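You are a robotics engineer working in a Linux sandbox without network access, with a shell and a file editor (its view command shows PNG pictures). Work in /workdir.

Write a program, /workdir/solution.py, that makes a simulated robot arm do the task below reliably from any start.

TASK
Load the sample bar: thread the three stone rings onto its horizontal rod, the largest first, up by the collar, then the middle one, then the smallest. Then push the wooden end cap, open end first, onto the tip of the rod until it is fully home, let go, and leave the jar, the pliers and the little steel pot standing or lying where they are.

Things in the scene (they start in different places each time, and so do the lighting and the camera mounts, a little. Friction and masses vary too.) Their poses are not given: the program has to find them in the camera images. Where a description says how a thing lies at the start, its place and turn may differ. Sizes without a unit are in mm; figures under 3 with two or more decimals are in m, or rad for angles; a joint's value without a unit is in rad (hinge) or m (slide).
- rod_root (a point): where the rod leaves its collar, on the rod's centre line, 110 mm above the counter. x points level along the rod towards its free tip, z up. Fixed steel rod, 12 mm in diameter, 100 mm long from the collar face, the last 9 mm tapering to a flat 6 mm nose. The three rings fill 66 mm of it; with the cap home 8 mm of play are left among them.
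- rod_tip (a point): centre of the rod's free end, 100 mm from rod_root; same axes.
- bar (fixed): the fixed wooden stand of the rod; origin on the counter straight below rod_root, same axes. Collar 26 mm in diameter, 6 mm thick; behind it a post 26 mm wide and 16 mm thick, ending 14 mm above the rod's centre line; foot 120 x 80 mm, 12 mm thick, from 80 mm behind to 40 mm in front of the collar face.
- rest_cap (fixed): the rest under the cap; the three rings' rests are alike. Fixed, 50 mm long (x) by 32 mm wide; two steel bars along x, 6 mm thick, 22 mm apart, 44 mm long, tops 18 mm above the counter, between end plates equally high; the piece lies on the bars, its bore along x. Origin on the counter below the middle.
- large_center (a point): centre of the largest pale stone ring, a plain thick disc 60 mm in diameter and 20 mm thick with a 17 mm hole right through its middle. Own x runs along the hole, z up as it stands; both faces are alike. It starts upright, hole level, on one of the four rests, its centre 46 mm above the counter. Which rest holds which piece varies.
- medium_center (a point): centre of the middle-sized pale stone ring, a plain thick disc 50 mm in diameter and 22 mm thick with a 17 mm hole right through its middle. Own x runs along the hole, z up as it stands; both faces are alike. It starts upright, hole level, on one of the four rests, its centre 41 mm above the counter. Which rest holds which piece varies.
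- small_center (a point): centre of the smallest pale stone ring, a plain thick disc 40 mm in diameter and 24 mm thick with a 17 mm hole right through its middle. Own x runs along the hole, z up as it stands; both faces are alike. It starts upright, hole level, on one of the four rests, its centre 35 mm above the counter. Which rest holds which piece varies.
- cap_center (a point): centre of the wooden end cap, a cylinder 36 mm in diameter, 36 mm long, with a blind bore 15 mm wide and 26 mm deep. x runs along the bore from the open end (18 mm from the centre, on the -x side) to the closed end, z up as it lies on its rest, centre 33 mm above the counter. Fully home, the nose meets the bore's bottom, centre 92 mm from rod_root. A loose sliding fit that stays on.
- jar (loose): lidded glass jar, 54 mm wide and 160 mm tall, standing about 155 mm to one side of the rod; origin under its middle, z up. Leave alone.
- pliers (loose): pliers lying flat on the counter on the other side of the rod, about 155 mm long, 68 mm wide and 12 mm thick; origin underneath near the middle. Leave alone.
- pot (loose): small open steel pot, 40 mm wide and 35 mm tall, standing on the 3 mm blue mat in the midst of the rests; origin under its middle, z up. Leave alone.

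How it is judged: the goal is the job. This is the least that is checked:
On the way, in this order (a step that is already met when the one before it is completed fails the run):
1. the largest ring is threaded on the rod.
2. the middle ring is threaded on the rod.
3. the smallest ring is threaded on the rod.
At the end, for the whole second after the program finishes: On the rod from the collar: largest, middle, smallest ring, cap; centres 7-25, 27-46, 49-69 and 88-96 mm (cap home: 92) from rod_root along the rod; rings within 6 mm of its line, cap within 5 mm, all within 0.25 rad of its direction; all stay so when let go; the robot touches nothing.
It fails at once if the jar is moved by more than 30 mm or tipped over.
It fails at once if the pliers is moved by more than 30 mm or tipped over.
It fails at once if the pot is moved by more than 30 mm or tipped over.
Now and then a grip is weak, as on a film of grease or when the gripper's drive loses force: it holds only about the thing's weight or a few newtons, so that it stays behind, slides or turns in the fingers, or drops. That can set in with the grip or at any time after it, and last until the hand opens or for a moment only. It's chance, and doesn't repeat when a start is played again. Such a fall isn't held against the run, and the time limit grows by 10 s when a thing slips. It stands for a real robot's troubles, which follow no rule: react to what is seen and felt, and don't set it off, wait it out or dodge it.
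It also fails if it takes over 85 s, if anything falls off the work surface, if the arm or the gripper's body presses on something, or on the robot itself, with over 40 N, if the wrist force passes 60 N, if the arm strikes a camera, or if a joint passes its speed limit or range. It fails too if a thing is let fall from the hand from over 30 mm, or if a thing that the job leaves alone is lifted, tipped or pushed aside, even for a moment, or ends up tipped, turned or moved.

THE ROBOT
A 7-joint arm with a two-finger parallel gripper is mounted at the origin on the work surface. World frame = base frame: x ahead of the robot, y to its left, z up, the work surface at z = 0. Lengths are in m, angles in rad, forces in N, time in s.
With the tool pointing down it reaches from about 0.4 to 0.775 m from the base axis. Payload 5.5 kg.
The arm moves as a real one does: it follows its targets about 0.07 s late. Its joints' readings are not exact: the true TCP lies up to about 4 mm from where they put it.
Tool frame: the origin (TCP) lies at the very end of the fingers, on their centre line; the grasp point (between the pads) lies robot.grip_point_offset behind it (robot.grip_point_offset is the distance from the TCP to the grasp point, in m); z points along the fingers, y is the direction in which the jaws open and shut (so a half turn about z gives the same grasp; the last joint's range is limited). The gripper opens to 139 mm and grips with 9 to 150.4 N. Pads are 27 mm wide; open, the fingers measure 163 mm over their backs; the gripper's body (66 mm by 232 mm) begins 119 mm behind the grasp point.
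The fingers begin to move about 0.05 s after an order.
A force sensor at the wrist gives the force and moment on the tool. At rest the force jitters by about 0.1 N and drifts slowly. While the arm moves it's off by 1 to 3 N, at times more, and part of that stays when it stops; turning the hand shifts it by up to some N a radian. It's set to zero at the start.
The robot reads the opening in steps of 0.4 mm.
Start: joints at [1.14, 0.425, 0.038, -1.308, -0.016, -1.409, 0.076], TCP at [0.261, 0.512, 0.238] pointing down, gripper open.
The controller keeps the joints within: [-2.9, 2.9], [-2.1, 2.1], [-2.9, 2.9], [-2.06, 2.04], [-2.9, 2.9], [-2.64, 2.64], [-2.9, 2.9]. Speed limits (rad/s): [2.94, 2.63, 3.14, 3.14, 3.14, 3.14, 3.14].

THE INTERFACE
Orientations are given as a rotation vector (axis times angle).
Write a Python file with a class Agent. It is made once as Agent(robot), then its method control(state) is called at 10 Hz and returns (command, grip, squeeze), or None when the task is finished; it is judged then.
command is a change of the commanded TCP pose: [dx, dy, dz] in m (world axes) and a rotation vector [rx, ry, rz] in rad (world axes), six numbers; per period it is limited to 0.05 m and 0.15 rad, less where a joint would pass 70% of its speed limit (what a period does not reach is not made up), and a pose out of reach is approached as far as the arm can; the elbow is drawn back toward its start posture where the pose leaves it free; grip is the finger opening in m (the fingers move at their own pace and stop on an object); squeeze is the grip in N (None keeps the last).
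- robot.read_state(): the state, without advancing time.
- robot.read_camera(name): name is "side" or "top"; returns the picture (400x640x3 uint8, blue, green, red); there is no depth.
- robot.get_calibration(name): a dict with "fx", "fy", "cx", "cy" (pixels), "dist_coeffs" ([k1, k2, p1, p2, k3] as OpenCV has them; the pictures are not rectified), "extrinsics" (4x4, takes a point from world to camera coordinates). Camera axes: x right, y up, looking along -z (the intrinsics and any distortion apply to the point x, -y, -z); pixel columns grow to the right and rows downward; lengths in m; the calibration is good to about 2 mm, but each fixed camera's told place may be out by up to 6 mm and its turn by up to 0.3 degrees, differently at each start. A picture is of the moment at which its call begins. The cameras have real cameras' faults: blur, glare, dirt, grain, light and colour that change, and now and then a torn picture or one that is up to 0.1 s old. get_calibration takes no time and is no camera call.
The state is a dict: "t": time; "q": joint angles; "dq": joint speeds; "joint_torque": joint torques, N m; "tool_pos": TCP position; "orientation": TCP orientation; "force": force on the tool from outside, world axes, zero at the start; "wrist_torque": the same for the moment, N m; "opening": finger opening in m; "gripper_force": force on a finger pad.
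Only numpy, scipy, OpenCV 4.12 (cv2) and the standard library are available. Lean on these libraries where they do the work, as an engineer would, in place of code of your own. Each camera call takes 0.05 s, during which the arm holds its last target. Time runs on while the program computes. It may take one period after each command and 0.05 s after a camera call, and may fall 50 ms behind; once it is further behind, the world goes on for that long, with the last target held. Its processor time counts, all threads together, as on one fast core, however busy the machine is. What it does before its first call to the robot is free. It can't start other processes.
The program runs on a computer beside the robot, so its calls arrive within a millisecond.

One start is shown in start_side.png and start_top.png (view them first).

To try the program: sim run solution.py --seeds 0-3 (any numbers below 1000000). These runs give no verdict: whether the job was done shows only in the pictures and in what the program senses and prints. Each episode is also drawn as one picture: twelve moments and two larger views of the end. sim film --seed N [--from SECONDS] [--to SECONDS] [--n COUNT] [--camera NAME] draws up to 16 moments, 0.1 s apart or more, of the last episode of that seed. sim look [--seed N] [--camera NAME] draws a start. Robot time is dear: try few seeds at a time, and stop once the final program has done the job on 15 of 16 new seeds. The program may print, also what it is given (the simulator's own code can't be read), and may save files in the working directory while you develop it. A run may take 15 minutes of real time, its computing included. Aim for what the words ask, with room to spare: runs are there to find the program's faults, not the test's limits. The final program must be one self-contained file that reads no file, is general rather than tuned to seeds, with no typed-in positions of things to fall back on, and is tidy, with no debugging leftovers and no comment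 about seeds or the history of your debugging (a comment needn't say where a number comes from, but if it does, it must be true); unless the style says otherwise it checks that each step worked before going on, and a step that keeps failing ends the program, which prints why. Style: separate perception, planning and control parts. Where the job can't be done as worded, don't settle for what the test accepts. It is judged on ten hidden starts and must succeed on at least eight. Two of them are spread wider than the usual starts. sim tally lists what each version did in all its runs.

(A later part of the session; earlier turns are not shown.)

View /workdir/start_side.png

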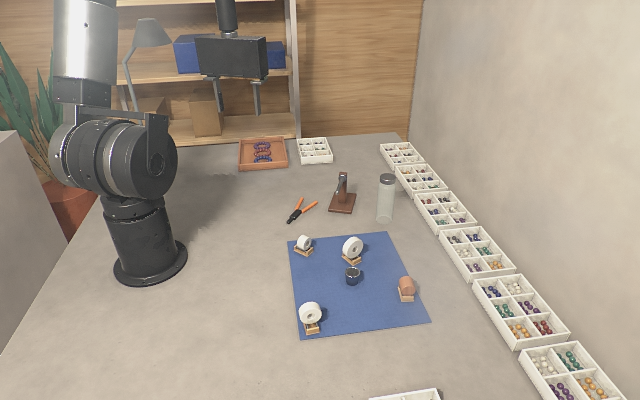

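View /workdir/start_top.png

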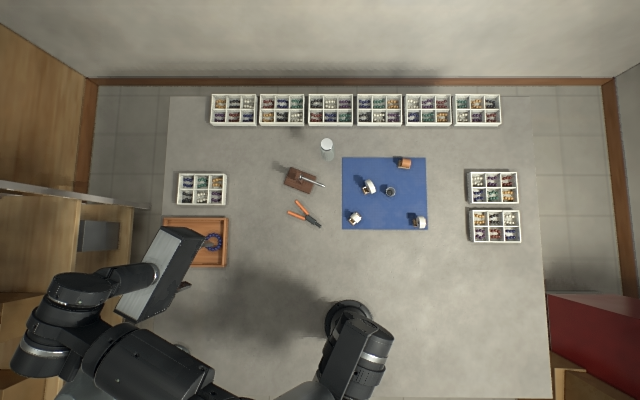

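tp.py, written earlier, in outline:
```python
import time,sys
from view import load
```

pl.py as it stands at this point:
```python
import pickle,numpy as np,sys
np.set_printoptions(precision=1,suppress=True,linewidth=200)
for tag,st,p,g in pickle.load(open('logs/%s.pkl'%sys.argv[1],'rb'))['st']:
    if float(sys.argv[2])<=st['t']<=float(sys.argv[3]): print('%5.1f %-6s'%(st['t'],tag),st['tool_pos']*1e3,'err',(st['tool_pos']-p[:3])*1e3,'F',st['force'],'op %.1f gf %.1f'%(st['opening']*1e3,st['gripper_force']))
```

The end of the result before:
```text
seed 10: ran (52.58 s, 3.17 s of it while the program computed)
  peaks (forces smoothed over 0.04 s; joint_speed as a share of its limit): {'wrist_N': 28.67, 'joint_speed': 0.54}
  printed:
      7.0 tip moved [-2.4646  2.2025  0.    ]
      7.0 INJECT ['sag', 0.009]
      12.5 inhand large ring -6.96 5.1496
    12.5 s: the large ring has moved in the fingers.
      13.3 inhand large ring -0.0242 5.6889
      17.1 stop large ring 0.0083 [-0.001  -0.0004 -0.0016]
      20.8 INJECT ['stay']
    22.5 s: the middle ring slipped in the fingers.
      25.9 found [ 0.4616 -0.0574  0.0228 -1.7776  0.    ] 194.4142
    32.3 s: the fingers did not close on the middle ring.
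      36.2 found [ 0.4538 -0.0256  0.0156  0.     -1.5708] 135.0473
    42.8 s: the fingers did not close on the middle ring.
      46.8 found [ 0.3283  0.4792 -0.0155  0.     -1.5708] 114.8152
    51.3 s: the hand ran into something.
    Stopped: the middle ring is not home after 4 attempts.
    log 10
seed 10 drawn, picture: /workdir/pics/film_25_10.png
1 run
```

```bash
cd /workdir; cat > ta.py <<'E'
exec(open('solution.py').read())
import pickle,sys,time
from tp import overlay
np.set_printoptions(precision=3,suppress=True,linewidth=160)
def setup(L):
    P=Perception(L['cal']);pics=P.pictures(L['looks'][0]['fr']);P.survey(pics);P.adjust({'tip':L['tip']});return P,pics
ims=[]
for n in sys.argv[1:]:
    L=pickle.load(open('logs/%s.pkl'%n,'rb'));P,_=setup(L)
    for lk in L['looks']:
        if lk['tag']!='again': continue
        for k,p in lk['rests'].items(): P.rests[KINDS[k]]=Thing(rest_mesh(0),p)
        for k,p in lk['things'].items():
            if isinstance(k,int): P.things[KINDS[k]]=Thing(piece_mesh(KINDS[k],KINDS[k] not in P.rests),p)
        pics=P.pictures(lk['fr']);t=time.process_time();f=P.find_again(pics,KINDS[lk['kind']])
        print(n,lk['t'],KINDS[lk['kind']].name,f and f.pose,'%.2fs'%(time.process_time()-t),P.againdbg[0])
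        for r in sorted(P.againdbg[1:],key=lambda r:r[-1])[:5]: print('    ',*r)
        col=[]
        c=f.centre if f and '0' not in sys.argv else P.things[KINDS[lk['kind']]].centre
        for name in('side','top'):
            u=np.clip(P.cameras[name].project(c)[0].astype(int),30,[610,370]);sl=(slice(u[1]-25,u[1]+25),slice(u[0]-25,u[0]+25))
            col+=[overlay(P.cameras[name],pics[name],o,sl,5) for o in([],[f] if f else [])]
        ims.append(np.vstack(col))
cv2.imwrite('z.png',np.hstack(ims))
E
OMP_NUM_THREADS=1 python3 ta.py 10; python3 pl.py 10 20.5 22.6; python3 pl.py 10 30 32.4
```

View /workdir/z.png

View /workdir/pics/film_25_10.png

```text
10 25.8833 middle ring [ 0.462 -0.057  0.023 -1.778  0.   ] 1.75s 194.53658246994019
     [ 0.461 -0.056  0.022 -1.73   0.   ] 4 26.0057954788208
     [ 0.459 -0.042  0.022  2.31  -0.933] 5 36.47334098815918
     [ 0.465 -0.044  0.027  1.316 -0.723] 5 36.68066596984863
     [ 0.459 -0.042  0.022 -3.723 -0.893] 5 36.985788345336914
     [ 0.463 -0.043  0.023  0.261 -0.942] 5 37.992361068725586
10 36.225 middle ring [ 0.454 -0.026  0.016  0.    -1.571] 1.31s 134.64561319351196
     [ 0.454 -0.026  0.014  0.    -1.571] 3 11.448604106903076
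     [ 0.454 -0.042  0.027 -1.537  0.   ] 4 11.934746503829956
     [ 0.456 -0.048  0.033 -1.664 -0.403] 5 12.319204330444336
     [ 0.45  -0.053  0.036 -2.243  0.   ] 4 12.400755643844604
     [ 0.448 -0.047  0.031 -1.112  0.   ] 4 12.476186275482178
10 46.7667 middle ring [ 0.328  0.478 -0.014  0.    -1.571] 1.39s 116.01610565185547
     [ 0.334  0.474 -0.002  0.    -1.571] 3 3.617725372314453
     [ 0.333  0.464  0.024 -3.179  0.   ] 4 4.2402836084365845
     [ 0.334  0.464  0.027 -0.896 -1.455] 5 4.296343803405762
     [ 0.331  0.465  0.021 -2.113 -1.6  ] 5 4.376223564147949
     [ 0.326  0.465  0.031  1.213 -0.884] 5 4.408247232437134
 20.6 pick   [457.8 -83.2  26.4] err [-0.3 -0.1 -0.6] F [-0.  -0.3  0.1] op 61.5 gf 0.0
 20.7 pick   [459.2 -83.4  26.8] err [ 1.1 -0.3 -0.2] F [ 3.8 -1.   3.8] op 50.0 gf 30.0
 20.8 carry  [459.3 -83.4  26.9] err [ 1.1 -0.3 -0.1] F [ 0.8 -0.3 -0.6] op 50.0 gf 30.0
 20.9 carry  [458.9 -83.3  26.9] err [ 0.7 -0.2 -0.1] F [-0.2 -0.4  0. ] op 56.3 gf 0.0
 21.0 carry  [458.6 -83.3  26.9] err [ 0.4 -0.1 -0.1] F [-0.1 -0.3  0.1] op 72.5 gf 0.0
 21.1 carry  [458.5 -83.2  26.9] err [ 0.3 -0.1 -4.7] F [ 0.  -0.1  0.1] op 74.9 gf 0.0
 21.2 carry  [457.  -82.9  27.8] err [ -1.1   0.3 -13.2] F [-0.7 -0.1 -1.1] op 74.9 gf 0.0
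 21.3 carry  [456.3 -82.4  33.8] err [ -1.8   0.7 -21.2] F [-0.4 -0.3 -0.5] op 74.9 gf 0.0
 21.4 carry  [457.2 -82.8  45.7] err [ -1.    0.3 -23.3] F [-0.7 -0.9 -0.2] op 74.9 gf 0.0
 21.5 carry  [458.2 -82.9  61. ] err [  0.    0.3 -22. ] F [ 1.1  0.6 -0.8] op 74.9 gf 0.0
 21.6 carry  [458.7 -82.8  75.8] err [  0.5   0.3 -21.2] F [ 1.1  1.1 -0.4] op 74.9 gf 0.0
 21.7 carry  [458.6 -82.8  89.8] err [  0.5   0.3 -21.2] F [-0.4  1.9 -0.8] op 74.9 gf 0.0
 21.8 carry  [458.5 -82.8 103.7] err [  0.4   0.3 -16.6] F [ 0.6  0.1 -1.9] op 74.9 gf 0.0
 21.9 carry  [459.1 -82.9 116.4] err [ 0.9  0.2 -8.6] F [-0.4 -0.9  1.7] op 74.9 gf 0.0
 22.0 carry  [459.2 -83.2 124.1] err [ 1.1 -0.1 -0.9] F [-0.5 -0.8  1.3] op 74.9 gf 0.0
 22.1 carry  [458.8 -83.4 126.2] err [ 0.6 -0.3  1.2] F [-0.  -0.3 -0.2] op 68.6 gf 0.0
 22.2 carry  [458.7 -83.4 125.9] err [ 0.5 -0.3  0.9] F [ 0.2 -0.4 -0.2] op 43.3 gf 0.0
 22.3 carry  [458.6 -83.  125.4] err [0.5 0.1 0.4] F [ 0.4 -0.2 -0. ] op 14.6 gf 0.0
 22.4 carry  [458.7 -82.8 125.2] err [ -2.9 -10.3   0.2] F [-0.  -0.1  0.2] op 1.6 gf 0.0
 22.5 again  [459.1 -80.7 125.1] err [-2.5 -8.2  0.1] F [-0.3 -3.4 -0.2] op 0.4 gf 0.0
 22.6 again  [461.4 -72.1 124.6] err [-0.3  0.4 -0.4] F [ 0.6  2.2 -1.1] op 0.4 gf 0.0
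 30.0 pick   [461.3 -60.7  54.5] err [0.5 0.1 4.2] F [-0.2 -0.3  1. ] op 67.0 gf 0.0
 30.1 pick   [462.4 -60.7  54.1] err [1.6 0.1 7.3] F [ 0.5 -0.1  0.7] op 67.0 gf 0.0
 30.2 pick   [462.4 -60.9  50.8] err [ 1.6 -0.1  7.4] F [ 0.7 -0.5 -0.3] op 67.0 gf 0.0
 30.3 pick   [461.5 -60.9  46.2] err [ 0.6 -0.1  6.2] F [ 0.7 -0.5 -0.5] op 67.0 gf 0.0
 30.4 pick   [461.  -60.9  41.9] err [ 0.1 -0.1  5.5] F [-0.7 -0.4 -0.4] op 67.0 gf 0.0
 30.5 pick   [460.9 -60.9  38.4] err [ 0.1 -0.1  5.4] F [ 0.   0.2 -0.8] op 67.0 gf 0.0
 30.6 pick   [461.  -60.9  35. ] err [ 0.1 -0.1  5.4] F [ 0.7  0.3 -0.9] op 67.0 gf 0.0
 30.7 pick   [461.  -60.9  31.6] err [ 0.2 -0.1  5.5] F [-0.2  0.1  0.5] op 67.0 gf 0.0
 30.8 pick   [461.  -60.9  28.1] err [ 0.2 -0.1  5.5] F [-0.1 -0.5  0.5] op 67.0 gf 0.0
 30.9 pick   [461.  -60.8  24.6] err [ 0.1 -0.   5.4] F [-0.2 -0.1 -0.2] op 67.0 gf 0.0
 31.0 pick   [461.  -60.8  21.1] err [ 0.1 -0.   5.4] F [ 0.2 -0.3 -0.3] op 67.0 gf 0.0
 31.1 pick   [461.  -60.8  17.6] err [ 0.1 -0.   5.4] F [ 0.4  1.  -0.6] op 67.0 gf 0.0
 31.2 pick   [461.  -60.8  14.2] err [ 0.1 -0.   5.4] F [ 0.5  0.1 -0.2] op 67.0 gf 0.0
 31.3 pick   [461.  -60.8  10.7] err [ 0.1 -0.   2. ] F [ 0.2 -0.2  0.4] op 67.0 gf 0.0
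 31.4 pick   [460.4 -60.8   8.1] err [-0.5 -0.  -0.7] F [ 0.1 -0.2 -0.7] op 67.0 gf 0.0
 31.5 pick   [460.3 -60.8   7.9] err [-0.6 -0.  -0.8] F [-0.1 -0.5  0.1] op 67.0 gf 0.0
 31.6 pick   [460.3 -60.9   8. ] err [-0.6 -0.  -0.8] F [ 0.2 -0.3  0. ] op 67.0 gf 0.0
 31.7 pick   [460.4 -60.8   8.2] err [-0.4 -0.  -0.6] F [ 0.2  0.2 -0.2] op 60.7 gf 0.0
 31.8 pick   [461.6 -60.9   8.6] err [ 0.8 -0.1 -0.2] F [1.2 0.1 0.2] op 35.5 gf 0.2
 31.9 pick   [465.  -61.5   9. ] err [ 4.2 -0.7  0.2] F [ 16.8  -6.6 -22.5] op 27.6 gf 30.0
 32.0 pick   [465.  -61.5   9. ] err [ 4.2 -0.7  0.2] F [ 16.9  -6.6 -22.4] op 27.6 gf 30.0
 32.1 pick   [463.3 -61.2   8.9] err [ 2.5 -0.4  0.2] F [-1.1 -0.1 -0.4] op 33.9 gf 0.0
 32.2 pick   [461.6 -61.1   8.7] err [ 0.8 -0.3 -0. ] F [-0.2 -0.3 -0.2] op 58.3 gf 0.0
 32.3 again  [461.5 -61.    8.8] err [ 0.7 -0.2  0. ] F [ 0.1 -0.3 -0.1] op 66.2 gf 0.0
```

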